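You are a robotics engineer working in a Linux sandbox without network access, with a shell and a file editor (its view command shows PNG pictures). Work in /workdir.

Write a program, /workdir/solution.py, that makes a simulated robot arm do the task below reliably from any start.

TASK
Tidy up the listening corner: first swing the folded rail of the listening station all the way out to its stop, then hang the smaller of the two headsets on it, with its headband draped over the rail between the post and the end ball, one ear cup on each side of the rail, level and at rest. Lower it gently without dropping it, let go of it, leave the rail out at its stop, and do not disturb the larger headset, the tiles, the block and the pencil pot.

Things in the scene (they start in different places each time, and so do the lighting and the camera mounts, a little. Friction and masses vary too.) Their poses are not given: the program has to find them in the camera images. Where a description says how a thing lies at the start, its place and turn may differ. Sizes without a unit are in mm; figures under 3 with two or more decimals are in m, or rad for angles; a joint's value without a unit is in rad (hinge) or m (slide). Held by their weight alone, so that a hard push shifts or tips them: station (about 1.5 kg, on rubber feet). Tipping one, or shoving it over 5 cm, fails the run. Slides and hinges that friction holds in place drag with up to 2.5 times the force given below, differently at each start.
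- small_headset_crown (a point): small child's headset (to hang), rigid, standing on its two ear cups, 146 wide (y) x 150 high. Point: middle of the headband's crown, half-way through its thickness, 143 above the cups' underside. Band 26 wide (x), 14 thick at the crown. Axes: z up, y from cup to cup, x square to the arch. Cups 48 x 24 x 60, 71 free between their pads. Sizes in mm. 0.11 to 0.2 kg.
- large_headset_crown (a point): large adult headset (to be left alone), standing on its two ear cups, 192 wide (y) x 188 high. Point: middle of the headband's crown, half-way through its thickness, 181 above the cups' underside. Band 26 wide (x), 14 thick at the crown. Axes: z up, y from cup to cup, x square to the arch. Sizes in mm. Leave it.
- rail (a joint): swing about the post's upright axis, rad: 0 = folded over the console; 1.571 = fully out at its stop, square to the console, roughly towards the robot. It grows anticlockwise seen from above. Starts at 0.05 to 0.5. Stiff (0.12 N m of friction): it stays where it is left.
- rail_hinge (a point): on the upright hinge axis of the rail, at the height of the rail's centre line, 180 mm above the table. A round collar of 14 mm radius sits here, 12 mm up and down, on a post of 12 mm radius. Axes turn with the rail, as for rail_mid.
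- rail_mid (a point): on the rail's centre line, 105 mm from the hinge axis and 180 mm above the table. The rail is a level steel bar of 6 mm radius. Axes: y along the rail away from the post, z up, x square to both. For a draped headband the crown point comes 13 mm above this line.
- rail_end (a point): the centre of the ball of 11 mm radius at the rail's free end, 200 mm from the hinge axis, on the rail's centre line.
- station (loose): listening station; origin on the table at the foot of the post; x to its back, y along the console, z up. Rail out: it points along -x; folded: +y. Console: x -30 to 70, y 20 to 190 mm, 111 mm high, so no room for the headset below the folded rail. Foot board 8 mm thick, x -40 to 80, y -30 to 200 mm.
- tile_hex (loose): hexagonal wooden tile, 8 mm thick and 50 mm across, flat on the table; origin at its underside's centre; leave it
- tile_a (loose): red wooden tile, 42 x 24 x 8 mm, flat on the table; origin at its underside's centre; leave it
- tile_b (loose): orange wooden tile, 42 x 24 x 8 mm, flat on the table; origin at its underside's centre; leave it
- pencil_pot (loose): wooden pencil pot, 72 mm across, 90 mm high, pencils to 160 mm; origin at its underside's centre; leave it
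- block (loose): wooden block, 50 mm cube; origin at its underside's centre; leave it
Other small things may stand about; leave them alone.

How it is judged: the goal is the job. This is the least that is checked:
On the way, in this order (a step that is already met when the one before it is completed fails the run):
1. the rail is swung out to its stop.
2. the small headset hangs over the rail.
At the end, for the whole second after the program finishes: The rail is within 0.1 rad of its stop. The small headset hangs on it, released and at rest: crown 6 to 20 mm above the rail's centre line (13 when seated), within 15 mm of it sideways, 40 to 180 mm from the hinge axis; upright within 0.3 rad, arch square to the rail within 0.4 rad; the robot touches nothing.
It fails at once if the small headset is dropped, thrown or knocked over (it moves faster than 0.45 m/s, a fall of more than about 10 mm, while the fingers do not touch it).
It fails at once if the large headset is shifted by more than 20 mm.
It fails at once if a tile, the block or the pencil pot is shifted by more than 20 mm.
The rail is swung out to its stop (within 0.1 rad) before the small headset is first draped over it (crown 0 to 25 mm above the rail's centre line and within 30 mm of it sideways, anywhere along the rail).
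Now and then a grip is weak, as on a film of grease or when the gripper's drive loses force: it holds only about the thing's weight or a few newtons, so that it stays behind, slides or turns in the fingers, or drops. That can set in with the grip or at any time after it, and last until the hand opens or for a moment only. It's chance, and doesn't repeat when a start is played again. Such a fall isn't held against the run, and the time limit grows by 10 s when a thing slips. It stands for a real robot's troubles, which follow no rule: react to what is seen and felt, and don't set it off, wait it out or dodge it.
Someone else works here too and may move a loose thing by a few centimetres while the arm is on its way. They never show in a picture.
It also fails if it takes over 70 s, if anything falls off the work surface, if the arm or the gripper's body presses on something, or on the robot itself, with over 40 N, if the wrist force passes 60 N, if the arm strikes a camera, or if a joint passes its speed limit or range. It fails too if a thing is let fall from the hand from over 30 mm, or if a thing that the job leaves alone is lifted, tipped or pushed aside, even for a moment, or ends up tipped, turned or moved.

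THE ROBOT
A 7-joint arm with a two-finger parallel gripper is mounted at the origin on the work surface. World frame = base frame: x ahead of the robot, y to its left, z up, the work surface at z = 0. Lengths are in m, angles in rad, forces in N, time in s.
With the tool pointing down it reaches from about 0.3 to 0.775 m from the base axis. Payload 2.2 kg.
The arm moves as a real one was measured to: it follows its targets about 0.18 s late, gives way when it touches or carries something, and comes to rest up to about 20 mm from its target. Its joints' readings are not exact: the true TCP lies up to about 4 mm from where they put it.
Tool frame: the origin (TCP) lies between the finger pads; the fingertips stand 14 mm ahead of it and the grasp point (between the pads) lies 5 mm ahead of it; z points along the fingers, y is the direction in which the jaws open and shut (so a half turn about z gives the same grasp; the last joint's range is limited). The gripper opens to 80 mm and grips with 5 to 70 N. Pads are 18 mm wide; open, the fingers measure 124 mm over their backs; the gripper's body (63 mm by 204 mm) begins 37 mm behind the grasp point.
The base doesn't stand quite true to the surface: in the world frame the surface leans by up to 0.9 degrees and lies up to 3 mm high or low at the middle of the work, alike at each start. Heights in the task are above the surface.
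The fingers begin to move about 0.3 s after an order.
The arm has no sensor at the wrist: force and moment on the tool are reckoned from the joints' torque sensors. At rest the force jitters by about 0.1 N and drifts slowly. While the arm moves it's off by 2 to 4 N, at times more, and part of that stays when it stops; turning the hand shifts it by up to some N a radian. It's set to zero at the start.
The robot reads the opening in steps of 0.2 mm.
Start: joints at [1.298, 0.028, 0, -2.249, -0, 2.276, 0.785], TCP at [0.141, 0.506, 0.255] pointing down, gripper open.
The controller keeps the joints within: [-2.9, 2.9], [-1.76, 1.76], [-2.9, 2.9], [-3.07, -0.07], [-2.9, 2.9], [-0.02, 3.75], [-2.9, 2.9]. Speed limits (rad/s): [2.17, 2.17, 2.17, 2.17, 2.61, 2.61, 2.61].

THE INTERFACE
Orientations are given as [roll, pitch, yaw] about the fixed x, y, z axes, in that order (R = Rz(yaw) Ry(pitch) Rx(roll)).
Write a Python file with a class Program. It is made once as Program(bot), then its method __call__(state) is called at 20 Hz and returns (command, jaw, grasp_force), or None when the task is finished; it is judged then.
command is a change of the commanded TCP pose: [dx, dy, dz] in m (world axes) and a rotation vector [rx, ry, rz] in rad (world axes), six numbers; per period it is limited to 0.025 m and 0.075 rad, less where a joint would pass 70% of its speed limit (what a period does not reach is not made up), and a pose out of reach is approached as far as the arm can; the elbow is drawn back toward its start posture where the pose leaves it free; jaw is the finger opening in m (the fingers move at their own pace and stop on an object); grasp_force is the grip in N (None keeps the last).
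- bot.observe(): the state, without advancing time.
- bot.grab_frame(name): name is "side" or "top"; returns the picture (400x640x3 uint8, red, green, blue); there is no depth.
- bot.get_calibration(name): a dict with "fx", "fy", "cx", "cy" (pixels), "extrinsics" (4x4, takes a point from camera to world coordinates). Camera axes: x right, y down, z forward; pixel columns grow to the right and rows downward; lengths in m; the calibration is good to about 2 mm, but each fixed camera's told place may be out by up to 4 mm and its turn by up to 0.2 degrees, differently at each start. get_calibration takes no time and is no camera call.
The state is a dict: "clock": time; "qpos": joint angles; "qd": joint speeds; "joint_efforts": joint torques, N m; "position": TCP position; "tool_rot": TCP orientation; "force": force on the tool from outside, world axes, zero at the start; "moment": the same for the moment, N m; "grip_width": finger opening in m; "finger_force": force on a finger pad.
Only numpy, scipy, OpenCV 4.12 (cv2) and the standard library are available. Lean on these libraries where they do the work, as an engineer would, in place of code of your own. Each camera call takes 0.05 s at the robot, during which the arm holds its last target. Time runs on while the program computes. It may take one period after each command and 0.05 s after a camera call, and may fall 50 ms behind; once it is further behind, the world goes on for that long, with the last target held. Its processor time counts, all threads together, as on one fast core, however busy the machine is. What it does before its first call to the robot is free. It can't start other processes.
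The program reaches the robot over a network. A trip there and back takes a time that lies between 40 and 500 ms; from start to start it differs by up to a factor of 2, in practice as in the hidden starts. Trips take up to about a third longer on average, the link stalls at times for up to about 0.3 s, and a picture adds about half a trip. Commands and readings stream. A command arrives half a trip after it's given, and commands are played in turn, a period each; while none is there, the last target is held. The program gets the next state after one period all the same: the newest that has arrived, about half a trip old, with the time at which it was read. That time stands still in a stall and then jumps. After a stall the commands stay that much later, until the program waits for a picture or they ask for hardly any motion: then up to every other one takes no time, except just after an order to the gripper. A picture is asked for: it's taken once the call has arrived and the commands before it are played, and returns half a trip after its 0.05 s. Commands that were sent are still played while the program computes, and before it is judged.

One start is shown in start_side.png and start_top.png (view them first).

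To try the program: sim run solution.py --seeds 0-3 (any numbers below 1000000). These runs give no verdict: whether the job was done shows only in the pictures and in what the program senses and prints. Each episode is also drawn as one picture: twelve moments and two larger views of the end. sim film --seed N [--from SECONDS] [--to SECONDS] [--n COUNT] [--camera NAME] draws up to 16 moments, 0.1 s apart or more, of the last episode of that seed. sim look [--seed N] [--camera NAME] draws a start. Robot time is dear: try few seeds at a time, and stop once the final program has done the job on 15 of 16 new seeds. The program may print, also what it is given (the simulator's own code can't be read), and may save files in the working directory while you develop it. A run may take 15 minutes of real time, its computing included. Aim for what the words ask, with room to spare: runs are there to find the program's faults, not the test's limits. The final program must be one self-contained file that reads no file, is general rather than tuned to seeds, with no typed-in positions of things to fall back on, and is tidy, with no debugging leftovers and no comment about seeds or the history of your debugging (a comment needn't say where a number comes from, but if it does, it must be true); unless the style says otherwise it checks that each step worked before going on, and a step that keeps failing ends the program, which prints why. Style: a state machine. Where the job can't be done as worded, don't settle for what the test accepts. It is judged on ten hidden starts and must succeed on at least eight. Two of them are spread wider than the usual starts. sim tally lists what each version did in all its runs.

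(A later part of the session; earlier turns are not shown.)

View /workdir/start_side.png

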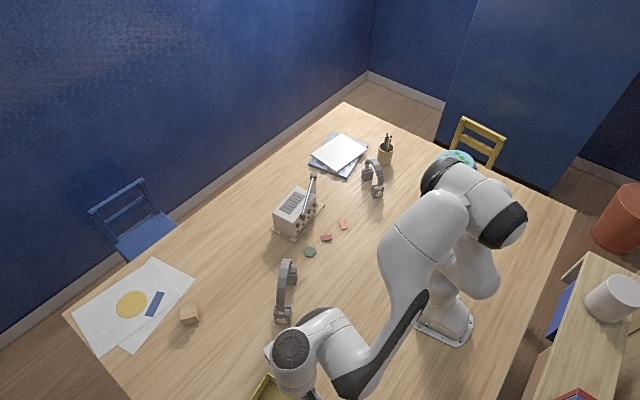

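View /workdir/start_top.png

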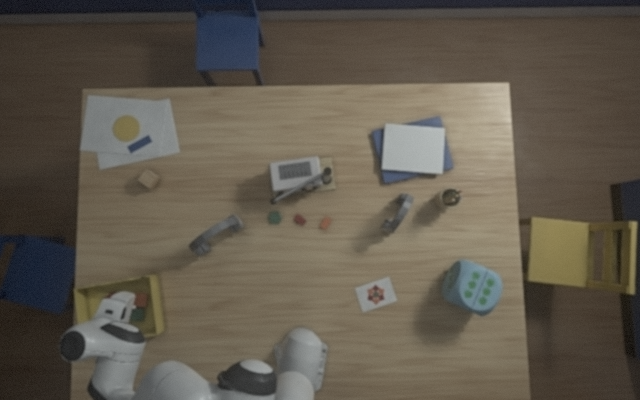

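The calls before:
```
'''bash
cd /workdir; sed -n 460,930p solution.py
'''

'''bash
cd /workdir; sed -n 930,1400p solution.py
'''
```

```text
    x, free = np.array(start, float), np.flatnonzero(spread)
    steps = np.array(steps)[free]
    pull = (steps / np.array(spread)[free]) ** 2
    nudges = np.eye(len(x))[free] * steps[:, None]
    for _ in range(8):
        pairs = [(build(x + nudge), build(x - nudge)) for nudge in nudges]
        hessian, gradient = np.diag(pull), pull * (start - x)[free] / steps
        for match in (Match(view, build(x)) for view in views):
            if match.seen > 0.15:
                jacobian = np.array([(match.predict(a) - match.predict(b)) / 2 for a, b in pairs])
                weighted = jacobian * np.repeat(match.weight, 2) / 0.2 ** 2
                hessian += weighted @ jacobian.T
                gradient += weighted @ match.error.ravel()
        change = np.clip(1.3 * np.linalg.solve(hessian, gradient), -3, 3)
        x += change @ nudges
        if np.abs(change).max() < 0.12:
            break
    return x


def search(views, shape, poses, radius):
    """Slide a grey shape level from each (pos, rot); the best outline as (score, pos, rot)."""
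    ticks = np.arange(-radius, radius + 1e-6, 0.004)
    grid = lattice(ticks, ticks, [0])
    evidence = [((2 * np.clip(v.grey / 0.7, 0, 1) - 1) * v.usable).astype(np.float32) for v in views]
    found = []
    for pos, rot in poses:
        placed, score = shape.placed(pos, rot), 0
        for view, image in zip(views, evidence):
            shift = np.rint(view.project(pos + grid) - view.project(pos)).astype(int)
            window = view.window(placed, 5)
            inside = (view.draw(placed, window, 1) > 0).astype(np.float32)
            ring = cv2.dilate(inside, np.ones((7, 7), np.uint8)) - inside
            area = crop(image, window + np.r_[shift.min(0), shift.max(0)])
            response = cv2.matchTemplate(area, inside / inside.sum() - ring / ring.sum(), cv2.TM_CCORR)
            u, v = (shift - shift.min(0)).T
            score = score + response[v, u] / 2
        found.append((score.max(), pos + grid[score.argmax()], rot))
    return max(found, key=lambda item: item[0])


def refine_station(views, station):
    return Station(*fit(views, lambda x: Station(*x).shape(), astuple(station),
                        (0.002, 0.002, 0.02, 0.02), (0.05, 0.05, 0.3, 0.3)))


def refine_headset(views, headset, spread):
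    return headset.adjusted(fit(views, lambda x: headset.adjusted(x).shape(), np.zeros(6),
                                [0.002] * 3 + [0.03] * 3, spread))


ON_TABLE = (0.05, 0.05, 0, 0, 0, 0.5)
IN_HAND = (0.005, 0.012, 0.001, 0, 0.03, 0)
TURNED_IN_HAND = (0.005, 0.012, 0.002, 0.2, 0.05, 0)
DROPPED_STANDING = (0.05, 0.05, 0.003, 0.03, 0.05, 0.5)
DROPPED_LYING = (0.005, 0.05, 0.05, 0.5, 0.08, 0.03)
ON_RAIL = (0.03, 0.02, 0.002, 0.3, 0.05, 0.2)


def find_rail(views, station):
    """Fit the station's body alone, then try the rail at every angle."""
    x, y, yaw = fit(views, lambda x: Station(*x, 0.0).body(), astuple(station)[:3],
                    (0.003, 0.003, 0.03), (0.05, 0.05, 0.3))
    return refine_station(views, likeliest(views, [Station(x, y, yaw, s) for s in np.linspace(0, RAIL_STOP, 28)]))


def find_station(views, places, yaws):
    """Look for the console's top near the places, then for the rail."""
    _, top, rot = search(views, CONSOLE, [(p, rot_z(yaw)) for p in places for yaw in yaws], 0.06)
    x, y, _ = top - rot @ CONSOLE_TOP
    return find_rail(views, Station(x, y, heading(rot[:, 0]), 0.0))


def search_standing(views, model, place, radius):
    crown = at_height(place, -model.quads[..., 2].min())
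    return search(views, model, [(crown, rot_z(k * np.pi / 14)) for k in range(14)], radius)


class Scene:
    """What the cameras have shown of the station and the headsets; heights are above the table."""

    MIN_QUALITY = 0.35

    def __init__(self, bot):
        self.bot = bot
        self.shifts = {"top": ORIGIN, "side": ORIGIN}
        self.views, self.state = [], None
        self.station = self.small = self.large = self.room_map = None

    def look(self):
        images = {name: self.bot.grab_frame(name) for name in self.shifts}
        self.state = self.bot.observe()
        robot = robot_shape(self.state["qpos"], self.state["grip_width"])
        self.views = [View(name, image, self.bot.get_calibration(name), self.shifts[name], robot)
                      for name, image in images.items()]

    def views_of_headset(self):
        return [view.ignoring(self.station.shape(), self.large.shape()) for view in self.views]

    def survey(self):
        """Find everything from scratch; False if something is missing."""
        self.shifts = dict.fromkeys(self.shifts, ORIGIN)
        self.look()
        top = self.views[0]
        places = top.grey_patches(True, CONSOLE_TOP[2])
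        if not places:
            return False
        self.station = find_station(self.views, places, np.linspace(-0.8, 0.8, 13))
        views = [view.ignoring(self.station.shape()) for view in self.views]
        places = views[0].grey_patches(False, 0.09)
        if len(places) < 2 or quality(self.views, self.station.shape()) < self.MIN_QUALITY:
            return False
        found = [[search_standing(views, model, p, 0.064) for p in places] for model in (SMALL, LARGE)]
        pairs = [(a, b) for a, b in itertools.product(*found) if np.linalg.norm((a[1] - b[1])[:2]) > 0.1]
        if not pairs:
            return False
        small, large = max(pairs, key=lambda pair: pair[0][0] + pair[1][0])
        self.small, self.large = Headset(SMALL, *small[1:]), Headset(LARGE, *large[1:])

        # The cameras' calibrations disagree a little: each is shifted half-way to the other.
        alone = [np.array([refine_station([whole], self.station).foot,
                           refine_headset([view], self.small, ON_TABLE).crown])
                 for whole, view in zip(self.views, views)]
        gap = (alone[1] - alone[0]).mean(0)
        self.shifts = {"top": gap / 2, "side": -gap / 2}
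        for view in self.views + views:
            view.origin = view.origin + self.shifts[view.name]
        self.small = refine_headset(views, self.small, ON_TABLE)
        self.large = refine_headset(views, self.large, ON_TABLE)

        headset = cv2.dilate(top.draw(self.small.shape(), top.whole, 1), disc(11)) > 0
        pixels = cv2.distanceTransform((top.bare_wood() | headset).astype(np.uint8), cv2.DIST_L2, 3)
        self.room_map = pixels * top.origin[2] / top.focal[0]
        return min(quality(views, h.shape()) for h in (self.small, self.large)) > self.MIN_QUALITY

    def update_station(self, seek_rail=False):
        """Follow the station, which may have been moved; False if it can't be made out."""
        old = self.station
        station = (find_rail if seek_rail else refine_station)(self.views, old)
        if quality(self.views, station.shape()) < 0.55:
            top = old.foot + rot_z(old.yaw) @ CONSOLE_TOP
            again = find_station(self.views, [top], old.yaw + np.linspace(-0.3, 0.3, 7))
            station = likeliest(self.views, [station, again])
        if quality(self.views, station.shape()) < self.MIN_QUALITY:
            return False
        self.station = station
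        return True

    def obstacles(self):
        return np.vstack([self.station.shape().cloud(10), self.large.shape().cloud(4)])

    def free_room(self, points):
        """About how far points on the table are from anything that the survey saw there."""
        u, v = np.moveaxis(np.rint(self.views[0].project(points)).astype(int), -1, 0)
        rows, columns = self.room_map.shape
        return self.room_map[v.clip(0, rows - 1), u.clip(0, columns - 1)]

    def standing_again(self, headset, views):
        """A standing headset that may have been moved, or None if it can't be made out."""
        _, crown, rot = search_standing(views, headset.model, headset.crown, 0.072)
        found = refine_headset(views, likeliest(views, [headset, Headset(headset.model, crown, rot)]), ON_TABLE)
        return found if quality(views, found.shape()) > self.MIN_QUALITY else None

    def hanging_near(self, radius):
        """The best fit of the small headset hanging about radius from the hinge."""
        views, station = self.views_of_headset(), self.station
        guesses = [Headset(SMALL, station.rail_point(r) + SEATED * UP, station.rail_axes())
                   for r in radius + np.arange(-0.06, 0.061, 0.012) if 0.03 < r < RAIL_LENGTH]
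        return refine_headset(views, likeliest(views, guesses), ON_RAIL)

    def find_dropped(self, place):
        """The small headset after it has left the fingers at place: standing, lying or hanging, or None."""
        views = self.views_of_headset()
        standing = Headset(SMALL, *search_standing(views, SMALL, place, 0.1)[1:])
        flat = [rot_z(k * np.pi / 12) @ turn([0, 1, 0], -np.pi / 2) for k in range(24)]
        poses = [(at_height(place, 0.023) + 0.07 * rot[:, 2], rot) for rot in flat]
        lying = Headset(SMALL, *search(views, SMALL, poses, 0.18)[1:])
        along = np.clip(self.station.rail_offsets(place)[0], 0.09, 0.15)
        found = [refine_headset(views, standing, DROPPED_STANDING), refine_headset(views, lying, DROPPED_LYING),
                 self.hanging_near(along)]
        found = [headset for headset in found if quality(views, headset.shape()) > self.MIN_QUALITY]
        return likeliest(views, found) if found else None

    def viewpoint(self, goal, rot, shapes, both_cameras):
        """The TCP position nearest to goal at which the arm hides little of the shapes from one camera, or both."""
        def cost(pos):
            robot = robot_shape(joints_for(pos, rot), 0.0)
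            sight = np.array([[view.share_in_sight(shape, robot) for view in self.views] for shape in shapes])
            hidden = 0.9 - sight.min() if both_cameras else 0.75 - sight.max(1).min()
            return np.linalg.norm(pos - goal) + max(0.0, hidden)

        distances = (0.18, 0.3) if both_cameras else (0.06, 0.13)
        offsets = [ORIGIN] + [rot_z(k * np.pi / 4) @ [d, 0, 0.3 * d] for d in distances for k in range(8)]
        return min((p for p in goal + offsets if p[0] > 0.2 and 0.33 < np.hypot(p[0], p[1]) < 0.7),
                   key=cost, default=goal)


# ---------------------------------------------------------------------------- motion

class Arm:
    """Moves the tool.  Motions are generators that yield once a period."""

    DELAY = 7            # periods from a command to the reading of its effect
    TRIM_GAIN = 0.08
    ACCELERATION = 0.6

    def __init__(self, state):
        self.read(state)
        self.pos, self.rot = self.tcp, self.tcp_rot            # where the tool should be
        self.sent_pos, self.sent_rot = self.pos, self.rot      # what the robot has been told
        self.trim = np.zeros(6)                                # makes up for sag and friction
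        self.trimming = True
        self.wanted = deque([(self.pos, self.rot)] * (self.DELAY + 5), self.DELAY + 5)
        self.jaw = JAW_OPEN

    def read(self, state):
        self.state = state
        self.clock, self.width = state["clock"], state["grip_width"]
        self.tcp, self.force = np.array(state["position"]), np.array(state["force"])
        self.tcp_rot = Rotation.from_euler("xyz", state["tool_rot"]).as_matrix()

    def command(self):
        self.wanted.append((self.pos, self.rot))
        travel = self.pos - self.wanted[0][0]
        distance = np.linalg.norm(travel)
        if self.trimming and distance < 0.05 and np.linalg.norm(rotation_between(self.wanted[0][1], self.rot)) < 0.05:
            pos, rot = self.wanted[-self.DELAY]
            error = pos - self.tcp
            if distance > 0.002:     # the error along the way is only lag
                error -= travel * (travel @ error) / distance ** 2
            error = np.r_[error, 0.5 * rotation_between(self.tcp_rot, rot)]
            self.trim += self.TRIM_GAIN * np.clip(error, -0.01, 0.01)
        pos, rot = self.pos + self.trim[:3], turn(self.trim[3:], 1) @ self.rot
        change = np.r_[pos - self.sent_pos, rotation_between(self.sent_rot, rot)]
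        self.sent_pos, self.sent_rot, self.trimming = pos, rot, True
        return change, self.jaw, GRIP_FORCE

    def follow(self, pose_at, length, speed):
        """Follow pose_at(0..1), slowly enough that the controller never cuts a command short."""
        done = rate = 0.0
        while done < length:
            pos, rot = pose_at(done / length + 1e-3 / length)
            here, facing = pose_at(done / length)
            twist = np.r_[pos - here, rotation_between(facing, rot)] / 1e-3
            load = np.abs(joint_change(link_frames(self.state["qpos"]), twist) / JOINT_SPEEDS).max()
            rate = min(speed, rate + self.ACCELERATION * PERIOD, 0.45 / max(load, 1e-6),
                       np.sqrt(2 * self.ACCELERATION * (length - done)))
            done = min(length, done + rate * PERIOD)
            self.pos, self.rot = pose_at(done / length)
            yield

    def move(self, goal, rot=None, speed=0.3):
        start, facing = self.pos, self.rot
        spin = rotation_between(facing, facing if rot is None else rot)
        length = max(np.linalg.norm(goal - start), np.linalg.norm(spin) * speed / 1.1)
        yield from self.follow(lambda s: (start + s * (goal - start), turn(spin, s) @ facing), length, speed)

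    def travel(self, goal, rot=None):
        """Move to goal, rising first if the fingers are among the things."""
        if self.pos[2] < TRAVEL_HEIGHT - 0.005:
            yield from self.move(at_height(self.pos, TRAVEL_HEIGHT), speed=0.2)
        yield from self.move(goal, rot)

    def wait(self, seconds):
        for _ in range(round(seconds / PERIOD)):
            yield

    def hold_still(self, seconds):
        """Wait without trimming, which would push against whatever is being touched."""
        for _ in self.wait(seconds):
            self.trimming = False
            yield

    def settle(self, tolerance, timeout=1.5):
        """Wait until the tool is near its goal and nearly still."""
        recent = deque(maxlen=4)
        for _ in self.wait(timeout):
            if not recent or self.clock > recent[-1][0]:
                recent.append((self.clock, self.tcp))
            still = len(recent) == 4 and np.linalg.norm(self.tcp - recent[0][1]) < max(0.001, np.min(tolerance) / 4)
            if still and np.all(np.abs(self.tcp - self.pos) < tolerance):
                return
            yield

    def set_jaw(self, opening):
        """Order the fingers, and hold still until they are there or have stopped on something."""
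        self.jaw, start = opening, self.width
        recent = deque(maxlen=4)
        for _ in self.hold_still(2.0):
            if not recent or self.clock > recent[-1][0]:
                recent.append((self.clock, self.width))
            stopped = abs(self.width - start) > 0.004 and abs(self.width - recent[0][1]) < 0.0005
            if abs(self.width - opening) < 0.003 or (stopped and len(recent) == 4):
                return
            yield

    def feel(self, direction, limit, speed):
        """Creep until the tool touches something or is level with limit.  Returns where it touched, or None.

        The wrist force jumps when the joints start to move, so it is compared with its own recent past.
        The pads' force is clean, but tells of a touch only while they hold nothing.
        """
        begin, samples = self.tcp, []
        for _ in self.wait(((limit - self.pos) @ direction + 0.025) / speed):
            self.pos = self.pos + direction * speed * PERIOD
            yield
            if samples and self.clock <= samples[-1][0]:
                continue
            pads = self.state["finger_force"] if self.width < 0.004 else 0.0
            samples.append((self.clock, (self.tcp - begin) @ direction, -self.force @ direction, pads))
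            clock, gone, resistance, pads = np.array(samples).T
            age = self.clock - clock
            earlier, lately = (age > 0.25) & (age < 1.0) & (gone > 0.001), np.argmax(age < 0.22)
            touched = resistance[-1] - resistance[0] > 9
            if earlier.any():
                rise = resistance[-1] - np.median(resistance[earlier])
                held_up = gone[-1] - gone[lately] < 0.45 * speed * age[lately]
                touched |= rise > (2.0 if held_up else 4.5) or pads[-1] > pads[earlier].max() + 0.25
            if touched or (self.tcp - limit) @ direction > 0:
                self.pos = self.pos + direction * ((self.tcp - self.pos) @ direction)
                return self.tcp if touched else None
        return None


# ---------------------------------------------------------------------------- planning

@dataclass
class Spot:
    """A place for the headset on the rail: its distance from the hinge and its turn from square."""
    radius: float
    skew: float


def choose_spot(scene, blocked):
    """The spot nearest the rail's middle with room beside the console and the large headset, or None."""
    station = scene.station
    obstacles = cKDTree(np.vstack([station.body().cloud(16), scene.large.shape().cloud(6)]))
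    outline = np.vstack([SMALL.cloud(4) + (SEATED + lift) * UP for lift in (0, 0.03)])

    def room(spot):
        points = outline @ (station.rail_axes() @ rot_z(spot.skew)).T + station.rail_point(spot.radius)
        return min(0.03, obstacles.query(points, distance_upper_bound=0.03)[0].min())

    spots = [Spot(radius, skew) for radius in np.arange(0.075, 0.161, 0.01) for skew in (0, 0.15, -0.15)
             if all(abs(radius - other.radius) > 0.015 for other in blocked)]
    best = max(spots, key=lambda s: room(s) - 0.1 * abs(s.radius - HANG_RADIUS) - 0.07 * abs(s.skew), default=None)
    return best if best and room(best) > 0.004 else None


def threading_route(station, spot, crown):
    """Crown positions from a place in line with the rail to just above the spot."""
    hang = station.rail_point(spot.radius)
    height = max(crown[2], RAIL_HEIGHT + SEATED + THREAD_GAP)
    return [at_height(station.rail_point(station.rail_offsets(crown)[0]), height), at_height(hang, height),
            hang + (SEATED + 0.018) * UP]


def carry_route(scene, spot, grip, crown, yaw):
    """Poses (crown, yaw) that take a lifted headset to a place in line with the rail.

    The route stays low and ends off the end ball if there is room, and otherwise goes over the top.
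    """
    station = scene.station
    outward, across = -station.rail_axes()[:, 0], station.rail_axes()[:, 1]
    side = across * np.sign(station.rail_offsets(crown)[1])
    obstacles = cKDTree(scene.obstacles())
    hand = (HAND.cloud(5) - grip.crown) @ grip.rot
    outline = np.vstack([SMALL.cloud(2), hand])

    def clearance(route):
        points = [outline @ rot_z(a + s * (b - a)).T + p + s * (q - p)
                  for (p, a), (q, b) in itertools.pairwise(route) for s in np.linspace(0.1, 1, 10)]
        return min(0.03, obstacles.query(np.vstack(points), distance_upper_bound=0.03)[0].min())

    def reachable(point, z):
        return at_height(point, max(z, lowest_reach(point)))

    def score(route):
        onward = [(point, station.yaw + spot.skew) for point in threading_route(station, spot, route[-1][0])]
        return min(enough, clearance(route + onward))

    start, routes = (crown, yaw), []
    enough = min(0.021, clearance([start, start]) - 0.003)
    low = max(crown[2], RAIL_HEIGHT + 0.042 - hand[:, 2].min())     # the hand's body passes over the ball
    entry = reachable(station.rail_point(ENTRY_RADIUS), low)
    if entry[2] < 0.3:
        gate = reachable(entry + 0.11 * side, low)
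        ahead = (gate - crown) * min(1.0, 0.05 / np.linalg.norm(gate - crown))
        for clear_off in (ahead, 0.07 * outward, 0.07 * side, 0.14 * outward):
            routes.append([start, (reachable(crown + clear_off, crown[2]), yaw),
                           (gate, station.yaw), (entry, station.yaw)])
    high = RAIL_HEIGHT + SMALL_CROWN + 0.035
    for clear in (crown + aside * side for aside in (0.0, 0.04, 0.08)):
        routes.append([start, (clear, yaw), (at_height(clear, high), yaw),
                       (at_height(station.rail_point(spot.radius), high), station.yaw)])
    return max(routes, key=score)[1:]


def jaws_along_rail(station):
    return tool_down(station.yaw + np.pi / 2)


def pushing_orientation(station, point):
    """The tool's orientation for pushing the rail at point; far from the base it points outwards to gain reach."""
    reach = np.hypot(point[0], point[1])
    lean = np.clip((reach - 0.73) / 0.25, 0.0, 0.25)
    return turn(np.cross(point, UP) / reach, lean) @ jaws_along_rail(station)


def jaws_across(headset, station):
    """The tool pointing down with its jaws across the band, the way round that suits the wrist."""
    yaws = heading(headset.rot[:, 1]) + np.pi * np.arange(-2, 3)
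    yaws = yaws[np.abs(yaws - heading(headset.crown) - np.pi / 4) < 2.4]
    return tool_down(min(yaws, key=lambda yaw: abs(yaw - station.yaw - np.pi / 2)))


def crown_grasp(headset, station):
    """Tool orientation on the crown, leaning a little if the hand would meet the rail; None if there is no room."""
    tcp = headset.crown + CROWN_TO_TCP * UP
    rail_top = np.linspace(station.rail_point(0), station.rail_point(RAIL_LENGTH + 0.011), 30) + 0.012 * UP
    for lean in (0, 0.1, -0.1, 0.18, -0.18):
        rot = jaws_across(headset, station) @ turn([1, 0, 0], lean)
        x, y, z = np.abs((rail_top - tcp) @ rot).T
        under_fingers, under_body = (x < 0.032) & (y < 0.072), (x < 0.05) & (y < 0.12)
        if not under_fingers.any() and np.all(z[under_body] < 0.029):
            return rot
    return None


def shoulder_grasp(scene):
    """Tool pose on the slope of the band, on the side with more room; None if neither has enough."""
    headset, points = scene.small, scene.obstacles()
    upright = jaws_across(headset, scene.station)

    def room(pose):
        pos, rot = pose
        q = joints_for(pos, rot, joints_for(pos, upright))
        return arm_clearance(q, JAW_OPEN, points) if within_safe_range(q) else 0.0

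    best = max(((headset.crown + headset.rot @ (SHOULDER_GRIP * [1, side, 1]),
                 turn(headset.rot[:, 0], -side * SHOULDER_LEAN) @ upright) for side in (-1, 1)), key=room)
    return best if room(best) > 0.018 else None


def try_path(scene, q, poses, load=None):
    """The joints at the end of a path of tool poses, or None if it nears a joint's limit or an obstacle."""
    points = scene.obstacles()
    tree = None if load is None else cKDTree(points)
    for (start, facing), (goal, rot) in itertools.pairwise(poses):
        spin = rotation_between(facing, rot)
        count = int(max(np.linalg.norm(spin) / 0.3, np.linalg.norm(goal - start) / 0.05)) + 1
        for s in np.arange(1, count + 1) / count:
            pose = start + s * (goal - start), turn(spin, s) @ facing
            q = joints_for(*pose, q)
            if not within_safe_range(q) or arm_clearance(q, JAW_OPEN, points) < 0.016:
                return None
            if load and tree.query(load.carried_to(*pose).shape().corners())[0].min() < 0.008:
                return None
    return q


def standing_places(scene):
    """Poses (crown, rot) with bare table for the headset and for the hand on its +x side."""
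    crowns = lattice(np.arange(0.28, 0.62, 0.03), np.arange(-0.42, 0.43, 0.03), [SMALL_CROWN])
    along, sideways, _ = scene.station.rail_offsets(crowns).T
    reach = np.hypot(crowns[:, 0], crowns[:, 1])
    crowns = crowns[(reach > 0.38) & (reach < 0.62) & (np.hypot(sideways, np.maximum(along - RAIL_LENGTH, 0)) > 0.14)
                    & (np.linalg.norm(crowns - scene.large.crown, axis=1) > 0.22)]
    footprint = lattice(np.linspace(-0.025, 0.1, 6), np.linspace(-0.08, 0.08, 7), [-SMALL_CROWN])
    places = []
    for rot in map(rot_z, np.arange(12) * np.pi / 6):
```

```text
    for rot in map(rot_z, np.arange(12) * np.pi / 6):
        room = scene.free_room(crowns[:, None] + footprint @ rot.T).min(1)
        places += [(crown, rot) for crown in crowns[room > 0.018]]
    return places


def plan_standing_up(scene):
    """Tool poses for taking the lying headset by an ear cup and standing it in a free place, or None.

    Returns the way in, and the way on from there to just above the place.
    """
    headset, places, options = scene.small, standing_places(scene), []
    for cup, flip in itertools.product((-1, 1), (0, np.pi)):
        rot = headset.rot @ turn([0, 1, 0], -np.pi / 2 - CUP_LEAN) @ rot_z(flip)
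        pos = headset.crown + headset.rot @ (CUP_GRIP * [1, cup, 1])
        way_in = [(at_height(pos - 0.1 * rot[:, 2], TRAVEL_HEIGHT), rot), (pos - 0.06 * rot[:, 2], rot), (pos, rot)]
        start = (way_in[0][0], jaws_along_rail(scene.station))
        q = try_path(scene, joints_for(*start), [start] + way_in)
        if q is None:
            continue
        load = headset.seen_from(pos, rot)
        for place in places:
            goal, facing = load.frame_for(*place)
            spin = np.arccos(np.clip((np.trace(rot.T @ facing) - 1) / 2, -1, 1))
            if spin < 2.4:
                options.append((np.linalg.norm(goal - pos) + 0.15 * spin, way_in, q, load, goal, facing))
    options.sort(key=lambda option: option[0])
    for _, way_in, q, load, goal, facing in options[:20] + options[20:400:10]:
        pos, rot = way_in[-1]
        way_on = [(pos + 0.06 * UP, rot), (goal + 0.06 * UP, facing), (goal + 0.022 * UP, facing)]
        q = try_path(scene, q, [(pos, rot)] + way_on, load)
        way_out = [(goal, facing), (goal - 0.07 * facing[:, 2], facing)]
        if q is not None and try_path(scene, q, way_out) is not None:
            return way_in, way_on
    return None


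# ---------------------------------------------------------------------------- state machine

class Trouble(Exception):
    """A step did not work; the machine goes on from the given state."""

    def __init__(self, reason, resume):
        super().__init__(reason)
        self.resume = resume


class Program:
    """Each state is a generator that yields once a period and returns the next state (None: job done).

    The job: survey > approach_rail > swing_rail > inspect > touch_crown > grasp > carry > line_up > thread
    > lower > release > verify.
    After trouble: back_off, recover, take_again, take_by_shoulder, take_by_cup > stand_up.
    """

    def __init__(self, bot):
        self.scene = Scene(bot)
        self.arm = None
        self.machine = self.run()
        self.table_z = 0.0       # the table's height as the arm reads it
        self.table_felt = False
        self.spot = None         # where on the rail the headset goes
        self.blocked = []        # spots at which it has met something else
        self.grasp_at = None     # where the TCP goes to take the band
        self.grip = None         # the headset in the tool frame, while it is held
        self.way_on = None       # the path that stands it up, while it is held by a cup

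    def __call__(self, state):
        self.arm = self.arm or Arm(state)
        self.arm.read(state)
        return self.arm.command() if next(self.machine, "finished") is None else None

    def run(self):
        state, failures = self.survey, Counter()
        while state:
            try:
                state = yield from self.watched(state())
            except Trouble as trouble:
                name = state.__name__
                failures[name] += 1
                print(f"{self.arm.clock:.1f} s, {name}: {trouble}.")
                if failures[name] >= MAX_TRIES:
                    print(f"Giving up: {name} has failed {MAX_TRIES} times.")
                    return
                state = trouble.resume

    def watched(self, steps):
        """Run a state, and break it off if the headset leaves the fingers or the hand runs into something."""
        forces = deque([self.arm.force], 20)
        while True:
            try:
                next(steps)
            except StopIteration as end:
                return end.value
            yield
            forces.append(self.arm.force)
            if self.grip and self.arm.width < BAND_WIDTH - 0.008:
                self.forget_grip()
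                raise Trouble("the headset slipped out of the fingers", self.recover)
            if np.linalg.norm(forces[-1] - forces[0]) > 20:
                raise Trouble("the hand ran into something", self.back_off)

    # Helpers of the states.

    def look_from(self, place, rot, *shapes, both_cameras=False):
        goal = self.scene.viewpoint(at_height(place, TRAVEL_HEIGHT), rot, shapes, both_cameras)
        yield from self.arm.travel(goal, rot)
        yield from self.arm.settle(0.02)
        self.scene.look()

    def held(self):
        return self.grip.carried_to(self.arm.tcp - self.table_z * UP, self.arm.tcp_rot)

    def note_grip(self, headset):
        self.grip = headset.seen_from(self.arm.tcp - self.table_z * UP, self.arm.tcp_rot)

    def forget_grip(self):
        self.scene.small, self.grip, self.way_on = self.held(), None, None

    def move_held(self, crown, rot, speed):
        yield from self.arm.move(*self.grip.frame_for(crown + self.table_z * UP, rot), speed)

    def set_down(self, crown_height, speed):
        """Lower the held headset until it is felt to rest on something; False if it does not."""
        below = self.arm.tcp + (crown_height - 0.01 - self.held().crown[2]) * UP
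        return (yield from self.arm.feel(-UP, below, speed)) is not None

    def let_go(self, opening):
        yield from self.arm.hold_still(0.2)
        self.forget_grip()
        yield from self.arm.set_jaw(opening)

    def grip_is_weak(self):
        return self.arm.state["finger_force"] < 0.5 * GRIP_FORCE

    # The job.

    def survey(self):
        yield
        if not self.scene.survey():
            aside = rot_z(0.15)      # in case the arm hides something
            yield from self.arm.move(aside @ self.arm.pos + 0.03 * UP, aside @ self.arm.rot)
            yield from self.arm.settle(0.02)
            raise Trouble("the station and the two headsets were not all found", self.survey)
        return self.approach_rail

    def approach_rail(self):
        """Put the shut fingers down just behind the rail."""
        arm, scene = self.arm, self.scene

        def behind_rail():
            return scene.station.rail_point(PUSH_RADIUS, scene.station.swing - 0.038 / PUSH_RADIUS)

        arm.jaw = 0.0
        yield from self.look_from(behind_rail(), jaws_along_rail(scene.station), scene.station.shape())
        if not scene.update_station():
            raise Trouble("the station was lost from sight", self.recover)
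        yield from arm.move(at_height(behind_rail(), TRAVEL_HEIGHT - 0.01),
                            pushing_orientation(scene.station, behind_rail()))
        yield from arm.move(behind_rail() + (FINGERTIP - 0.010) * UP, speed=0.09)
        yield from arm.settle(0.005)
        return self.swing_rail

    def swing_rail(self):
        """Push the rail round, and feel for the stop."""
        arm, station = self.arm, self.scene.station
        start = wrapped(heading(arm.pos - station.foot) - station.yaw - np.pi / 2)
        near_stop = max(start, RAIL_STOP - (RAIL_RADIUS + FINGER_HALF_WIDTH + 0.015) / PUSH_RADIUS)
        height = arm.pos[2]

        def arc(s):
            point = station.rail_point(PUSH_RADIUS, start + s * (near_stop - start))
            return at_height(point, height), pushing_orientation(station, point)

        yield from arm.follow(arc, PUSH_RADIUS * (near_stop - start), 0.085)
        onward = -rot_z(station.yaw)[:, 1]
        yield from arm.feel(onward, station.rail_point(PUSH_RADIUS, RAIL_STOP), 0.018)
        yield from arm.move(arm.pos - 0.015 * onward, speed=0.08)
        station.swing = RAIL_STOP        # the next state checks this in the pictures
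        return self.verify if self.scene.small.hangs() else self.inspect

    def inspect(self):
        """From near the small headset, check the rail and see where the headsets stand now."""
        arm, scene = self.arm, self.scene
        arm.jaw = 0.0
        yield from self.look_from(scene.small.crown, jaws_across(scene.small, scene.station),
                                  scene.small.shape(), scene.station.shape(), scene.station.rail())
        if not scene.update_station(seek_rail=True):
            raise Trouble("the station was lost from sight", self.recover)
        if scene.station.swing < RAIL_STOP - RAIL_TOLERANCE:
            raise Trouble(f"the rail is only at {scene.station.swing:.2f} rad", self.approach_rail)
        small = scene.standing_again(scene.small, scene.views_of_headset())
        if small is None:
            raise Trouble("the small headset is not standing where it was", self.recover)
        scene.small = small
        views = [view.ignoring(scene.station.shape(), small.shape()) for view in scene.views]
        scene.large = scene.standing_again(scene.large, views) or scene.large
        self.spot = choose_spot(scene, self.blocked)
        if self.spot is None:
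            raise Trouble("the large headset leaves no room on the rail", self.inspect)
        return self.touch_crown

    def touch_crown(self):
        """Find the crown's height with the shut fingers, after a last look from just above it."""
        arm, scene = self.arm, self.scene
        rot = crown_grasp(scene.small, scene.station)
        if rot is None:
            raise Trouble("the rail leaves no room for the hand at the crown", self.take_by_shoulder)
        touching = scene.small.crown + (BAND_THICKNESS / 2 + FINGERTIP) * UP
        yield from arm.move(at_height(touching, TRAVEL_HEIGHT - 0.01), rot)
        yield from arm.move(touching + (self.table_z + 0.016) * UP, speed=0.12)
        yield from arm.settle(0.005)
        scene.look()
        now = scene.standing_again(scene.small, scene.views_of_headset())
        if now and np.linalg.norm(now.crown - scene.small.crown) > 0.01:
            scene.small = now
            raise Trouble("the small headset has been moved", self.inspect)
        contact = yield from arm.feel(-UP, touching + (self.table_z - 0.012) * UP, 0.016)
        if contact is None:
            raise Trouble("the crown was not felt", self.recover)
        if self.table_felt:      # the headset has been put down since, perhaps on something
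            scene.small.crown[2] += contact[2] - touching[2] - self.table_z
        else:
            self.table_z, self.table_felt = contact[2] - touching[2], True
        self.grasp_at = scene.small.crown - CROWN_TO_TCP * rot[:, 2]
        yield from arm.move(arm.pos + 0.008 * UP, speed=0.05)
        return self.grasp

    def grasp(self):
        """Take the band across its width."""
        arm, small = self.arm, self.scene.small
        yield from arm.wait(0.1)
        yield from arm.set_jaw(JAW_OPEN)
        yield from arm.move(self.grasp_at + self.table_z * UP, speed=0.05)
        yield from arm.settle(np.array([0.004, 0.004, 0.001]), 1.8)
        yield from arm.set_jaw(0.0)
        if abs(arm.width - BAND_WIDTH) > 0.005:
            yield from arm.set_jaw(JAW_OPEN)
            raise Trouble("the fingers did not close on the band", self.recover)
        if self.grip_is_weak():
            raise Trouble("the grip is weak", self.grasp)
        # The jaws have centred the band between them and turned it square to themselves.
        square = rot_z(heading(arm.tcp_rot[:, 0]) - heading(small.rot[:, 1]))
        self.note_grip(replace(small, rot=small.rot @ square))
        self.grip.crown[1] = 0.0
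        return self.carry

    def carry(self):
        """Lift the headset, and bring it in line with the rail."""
        station, held = self.scene.station, self.held()
        along, sideways, above = station.rail_offsets(held.crown)
        at_rail = abs(sideways) < 0.045 and along < RAIL_LENGTH + 0.03
        lifted = held.crown + (0.014 if at_rail else CARRY_LIFT) * UP
        yield from self.move_held(lifted, held.rot, 0.07)
        yield from self.arm.settle(0.007, 0.8)
        if at_rail and above > 0:
            return self.thread
        if self.grip_is_weak() and np.linalg.norm(held.crown - self.scene.small.crown) < 0.015:
            yield from self.arm.move(self.grasp_at + self.table_z * UP, speed=0.05)
            yield from self.arm.settle(0.003)
            self.grip = None
            raise Trouble("the grip is weak, so the headset has been put back", self.grasp)
        if at_rail:      # it stands under the rail, and is drawn out before it is lifted further
            lifted = lifted - station.rail_axes()[:, 0] * (ENTRY_RADIUS - along)
            yield from self.move_held(lifted, held.rot, 0.1)
            return self.carry
        yaw = station.yaw + wrapped(heading(held.rot[:, 0]) - station.yaw)
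        for crown, yaw in carry_route(self.scene, self.spot, self.grip, lifted, yaw):
            yield from self.move_held(crown, rot_z(yaw), 0.2)
        return self.line_up

    def line_up(self):
        """See the held headset and the rail in the same pictures, so that the calibration errors cancel."""
        arm, scene = self.arm, self.scene
        yield from arm.settle(0.015)
        scene.look()
        arm.read(scene.state)
        if not scene.update_station():
            raise Trouble("the station was lost from sight", self.line_up)
        views = scene.views_of_headset()
        square, turned = (refine_headset(views, self.held(), spread) for spread in (IN_HAND, TURNED_IN_HAND))
        seen = turned if quality(views, turned.shape()) > quality(views, square.shape()) + 0.08 else square
        if quality(views, seen.shape()) > scene.MIN_QUALITY:
            self.note_grip(seen)
        return self.thread

    def thread(self):
        """Move the arch along the rail to just above the hanging place."""
        station = self.scene.station
        for crown in threading_route(station, self.spot, self.held().crown):
            yield from self.move_held(crown, station.rail_axes() @ rot_z(self.spot.skew), 0.18)
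        yield from self.arm.settle(np.array([0.006, 0.003, 0.004]))
        return self.lower

    def lower(self):
        """Feel for the rail, and check by the height that it is the rail that was felt."""
        if not (yield from self.set_down(RAIL_HEIGHT + SEATED, 0.011)):
            raise Trouble("the rail was not felt under the band", self.thread)
        if self.held().crown[2] > RAIL_HEIGHT + SEATED + GRIP_DEPTH:
            self.blocked.append(self.spot)
            self.spot = choose_spot(self.scene, self.blocked) or self.spot
            raise Trouble("the headset came to rest too high to be on the rail", self.carry)
        return self.release

    def release(self):
        yield from self.let_go(0.056)
        yield from self.arm.move(self.arm.pos + 0.04 * UP, speed=0.1)
        return self.verify

    def verify(self):
        """Stand clear, and check that the headset hangs level and still on a rail that is out."""
        arm, scene = self.arm, self.scene
        yield from self.look_from(arm.pos, jaws_along_rail(scene.station), scene.small.shape(), both_cameras=True)
        if not scene.update_station(seek_rail=True):
            raise Trouble("the station was lost from sight", self.recover)
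        station = scene.station
        first = scene.hanging_near(station.rail_offsets(scene.small.crown)[0])
        if quality(scene.views_of_headset(), first.shape()) < scene.MIN_QUALITY:
            raise Trouble("the headset is not on the rail", self.recover)
        cups = deque(maxlen=3)
        for count in itertools.count():
            hung = refine_headset(scene.views_of_headset(), first, ON_RAIL)
            cups.append(hung.crown - 0.11 * hung.rot[:, 2])
            if len(cups) == cups.maxlen and np.ptp(cups, axis=0).max() < 0.001:
                break
            if count == 8:
                raise Trouble("the headset is still swaying", self.verify)
            yield from arm.wait(0.05 + 0.15 * (count % 2))     # uneven, so as not to keep time with a sway
            scene.look()
        scene.small = hung
        along, sideways, _ = station.rail_offsets(hung.crown)
        roll, pitch, skew = np.abs(rotation_between(np.eye(3), station.rail_axes().T @ hung.rot))
        if abs(sideways) > 0.009 or max(roll, pitch) > 0.15 or skew > 0.28 or not 0.055 < along < 0.172:
            raise Trouble("the headset does not hang level in the middle of the rail", self.take_again)
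        if station.swing < RAIL_STOP - RAIL_TOLERANCE:
            raise Trouble(f"the rail has come back to {station.swing:.2f} rad", self.approach_rail)
        print(f"{arm.clock:.1f} s: done. The rail is at {station.swing:.2f} rad; the headset hangs {along * 1000:.0f} mm"
              f" from the hinge, {abs(sideways) * 1000:.0f} mm off centre, tilted {max(roll, pitch):.2f} rad.")
        return None

    # After trouble.

    def back_off(self):
        """After a bump: rise a little, then go on with what is in the hand or look afresh."""
        arm = self.arm
        arm.pos = arm.tcp
        yield from arm.move(arm.pos + 0.02 * UP, speed=0.08)
        if self.grip:
            return self.stand_up if self.way_on else self.carry
        return self.recover

    def recover(self):
        """Stand clear and find the small headset, wherever it has ended up."""
        arm, scene = self.arm, self.scene
        place = at_height(scene.small.crown, 0.0)
        yield from self.look_from(arm.pos, jaws_along_rail(scene.station), SURROUNDINGS.placed(place, np.eye(3)),
                                  both_cameras=True)
        if not scene.update_station():
            raise Trouble("the station was not found", self.recover)
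        small = scene.find_dropped(place)
        if small is None:
            raise Trouble("the small headset was not found", self.recover)
        scene.small = small
        if small.hangs():
            return self.verify
        return self.inspect if small.rot[2, 2] > 0.7 else self.take_by_cup

    def take_again(self):
        """Put the open fingers over the hanging headset, to seat it afresh."""
        arm, scene = self.arm, self.scene
        arm.jaw = JAW_OPEN
        scene.small.crown[2] = RAIL_HEIGHT + SEATED
        self.grasp_at = scene.small.crown + CROWN_TO_TCP * UP
        yield from arm.travel(at_height(self.grasp_at, TRAVEL_HEIGHT), jaws_across(scene.small, scene.station))
        yield from arm.settle(0.005)
        return self.grasp

    def take_by_shoulder(self):
        """Put the open fingers over the slope of the band, of a headset that stands at or under the rail."""
        arm = self.arm
        pose = shoulder_grasp(self.scene)
        if pose is None:
            raise Trouble("there is no safe way to take the headset where it stands", self.inspect)
        self.grasp_at, rot = pose
        before = self.grasp_at - 0.035 * rot[:, 2]
        arm.jaw = JAW_OPEN
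        yield from arm.travel(at_height(before, TRAVEL_HEIGHT), rot)
        yield from arm.move(before, speed=0.12)
        yield from arm.settle(0.004)
        return self.grasp

    def take_by_cup(self):
        """Grip an ear cup of a headset that has fallen over."""
        arm, scene = self.arm, self.scene
        plan = plan_standing_up(scene)
        if plan is None:
            raise Trouble("there is no safe way to take the headset where it lies", self.recover)
        (above, before, (pos, rot)), way_on = plan
        arm.jaw = JAW_OPEN
        yield from arm.travel(*above)
        yield from arm.move(*before, speed=0.2)
        yield from arm.settle(0.006)
        yield from arm.move(pos + self.table_z * UP, rot, speed=0.08)
        yield from arm.settle(0.003)
        yield from arm.set_jaw(0.0)
        if not 0.02 < arm.width < 0.044:
            yield from arm.set_jaw(JAW_OPEN)
            yield from arm.move(*before, speed=0.1)
            raise Trouble("the fingers did not close on the ear cup", self.recover)
        self.note_grip(scene.small)
        self.way_on = way_on
        return self.stand_up

    def stand_up(self):
        """Turn the headset upright, put it down in a free place and let go."""
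        arm = self.arm
        for (pos, rot), speed in zip(self.way_on, (0.1, 0.2, 0.1)):
            yield from arm.move(pos + self.table_z * UP, rot, speed)
        yield from arm.settle(0.005)
        if not (yield from self.set_down(SMALL_CROWN, 0.016)):
            raise Trouble("the table was not felt under the cups", self.back_off)
        yield from self.let_go(JAW_OPEN)
        small = self.scene.small
        small.crown[2], small.rot = SMALL_CROWN, rot_z(heading(small.rot[:, 0]))
        yield from arm.move(arm.pos - 0.07 * arm.rot[:, 2], speed=0.12)
        return self.inspect
```

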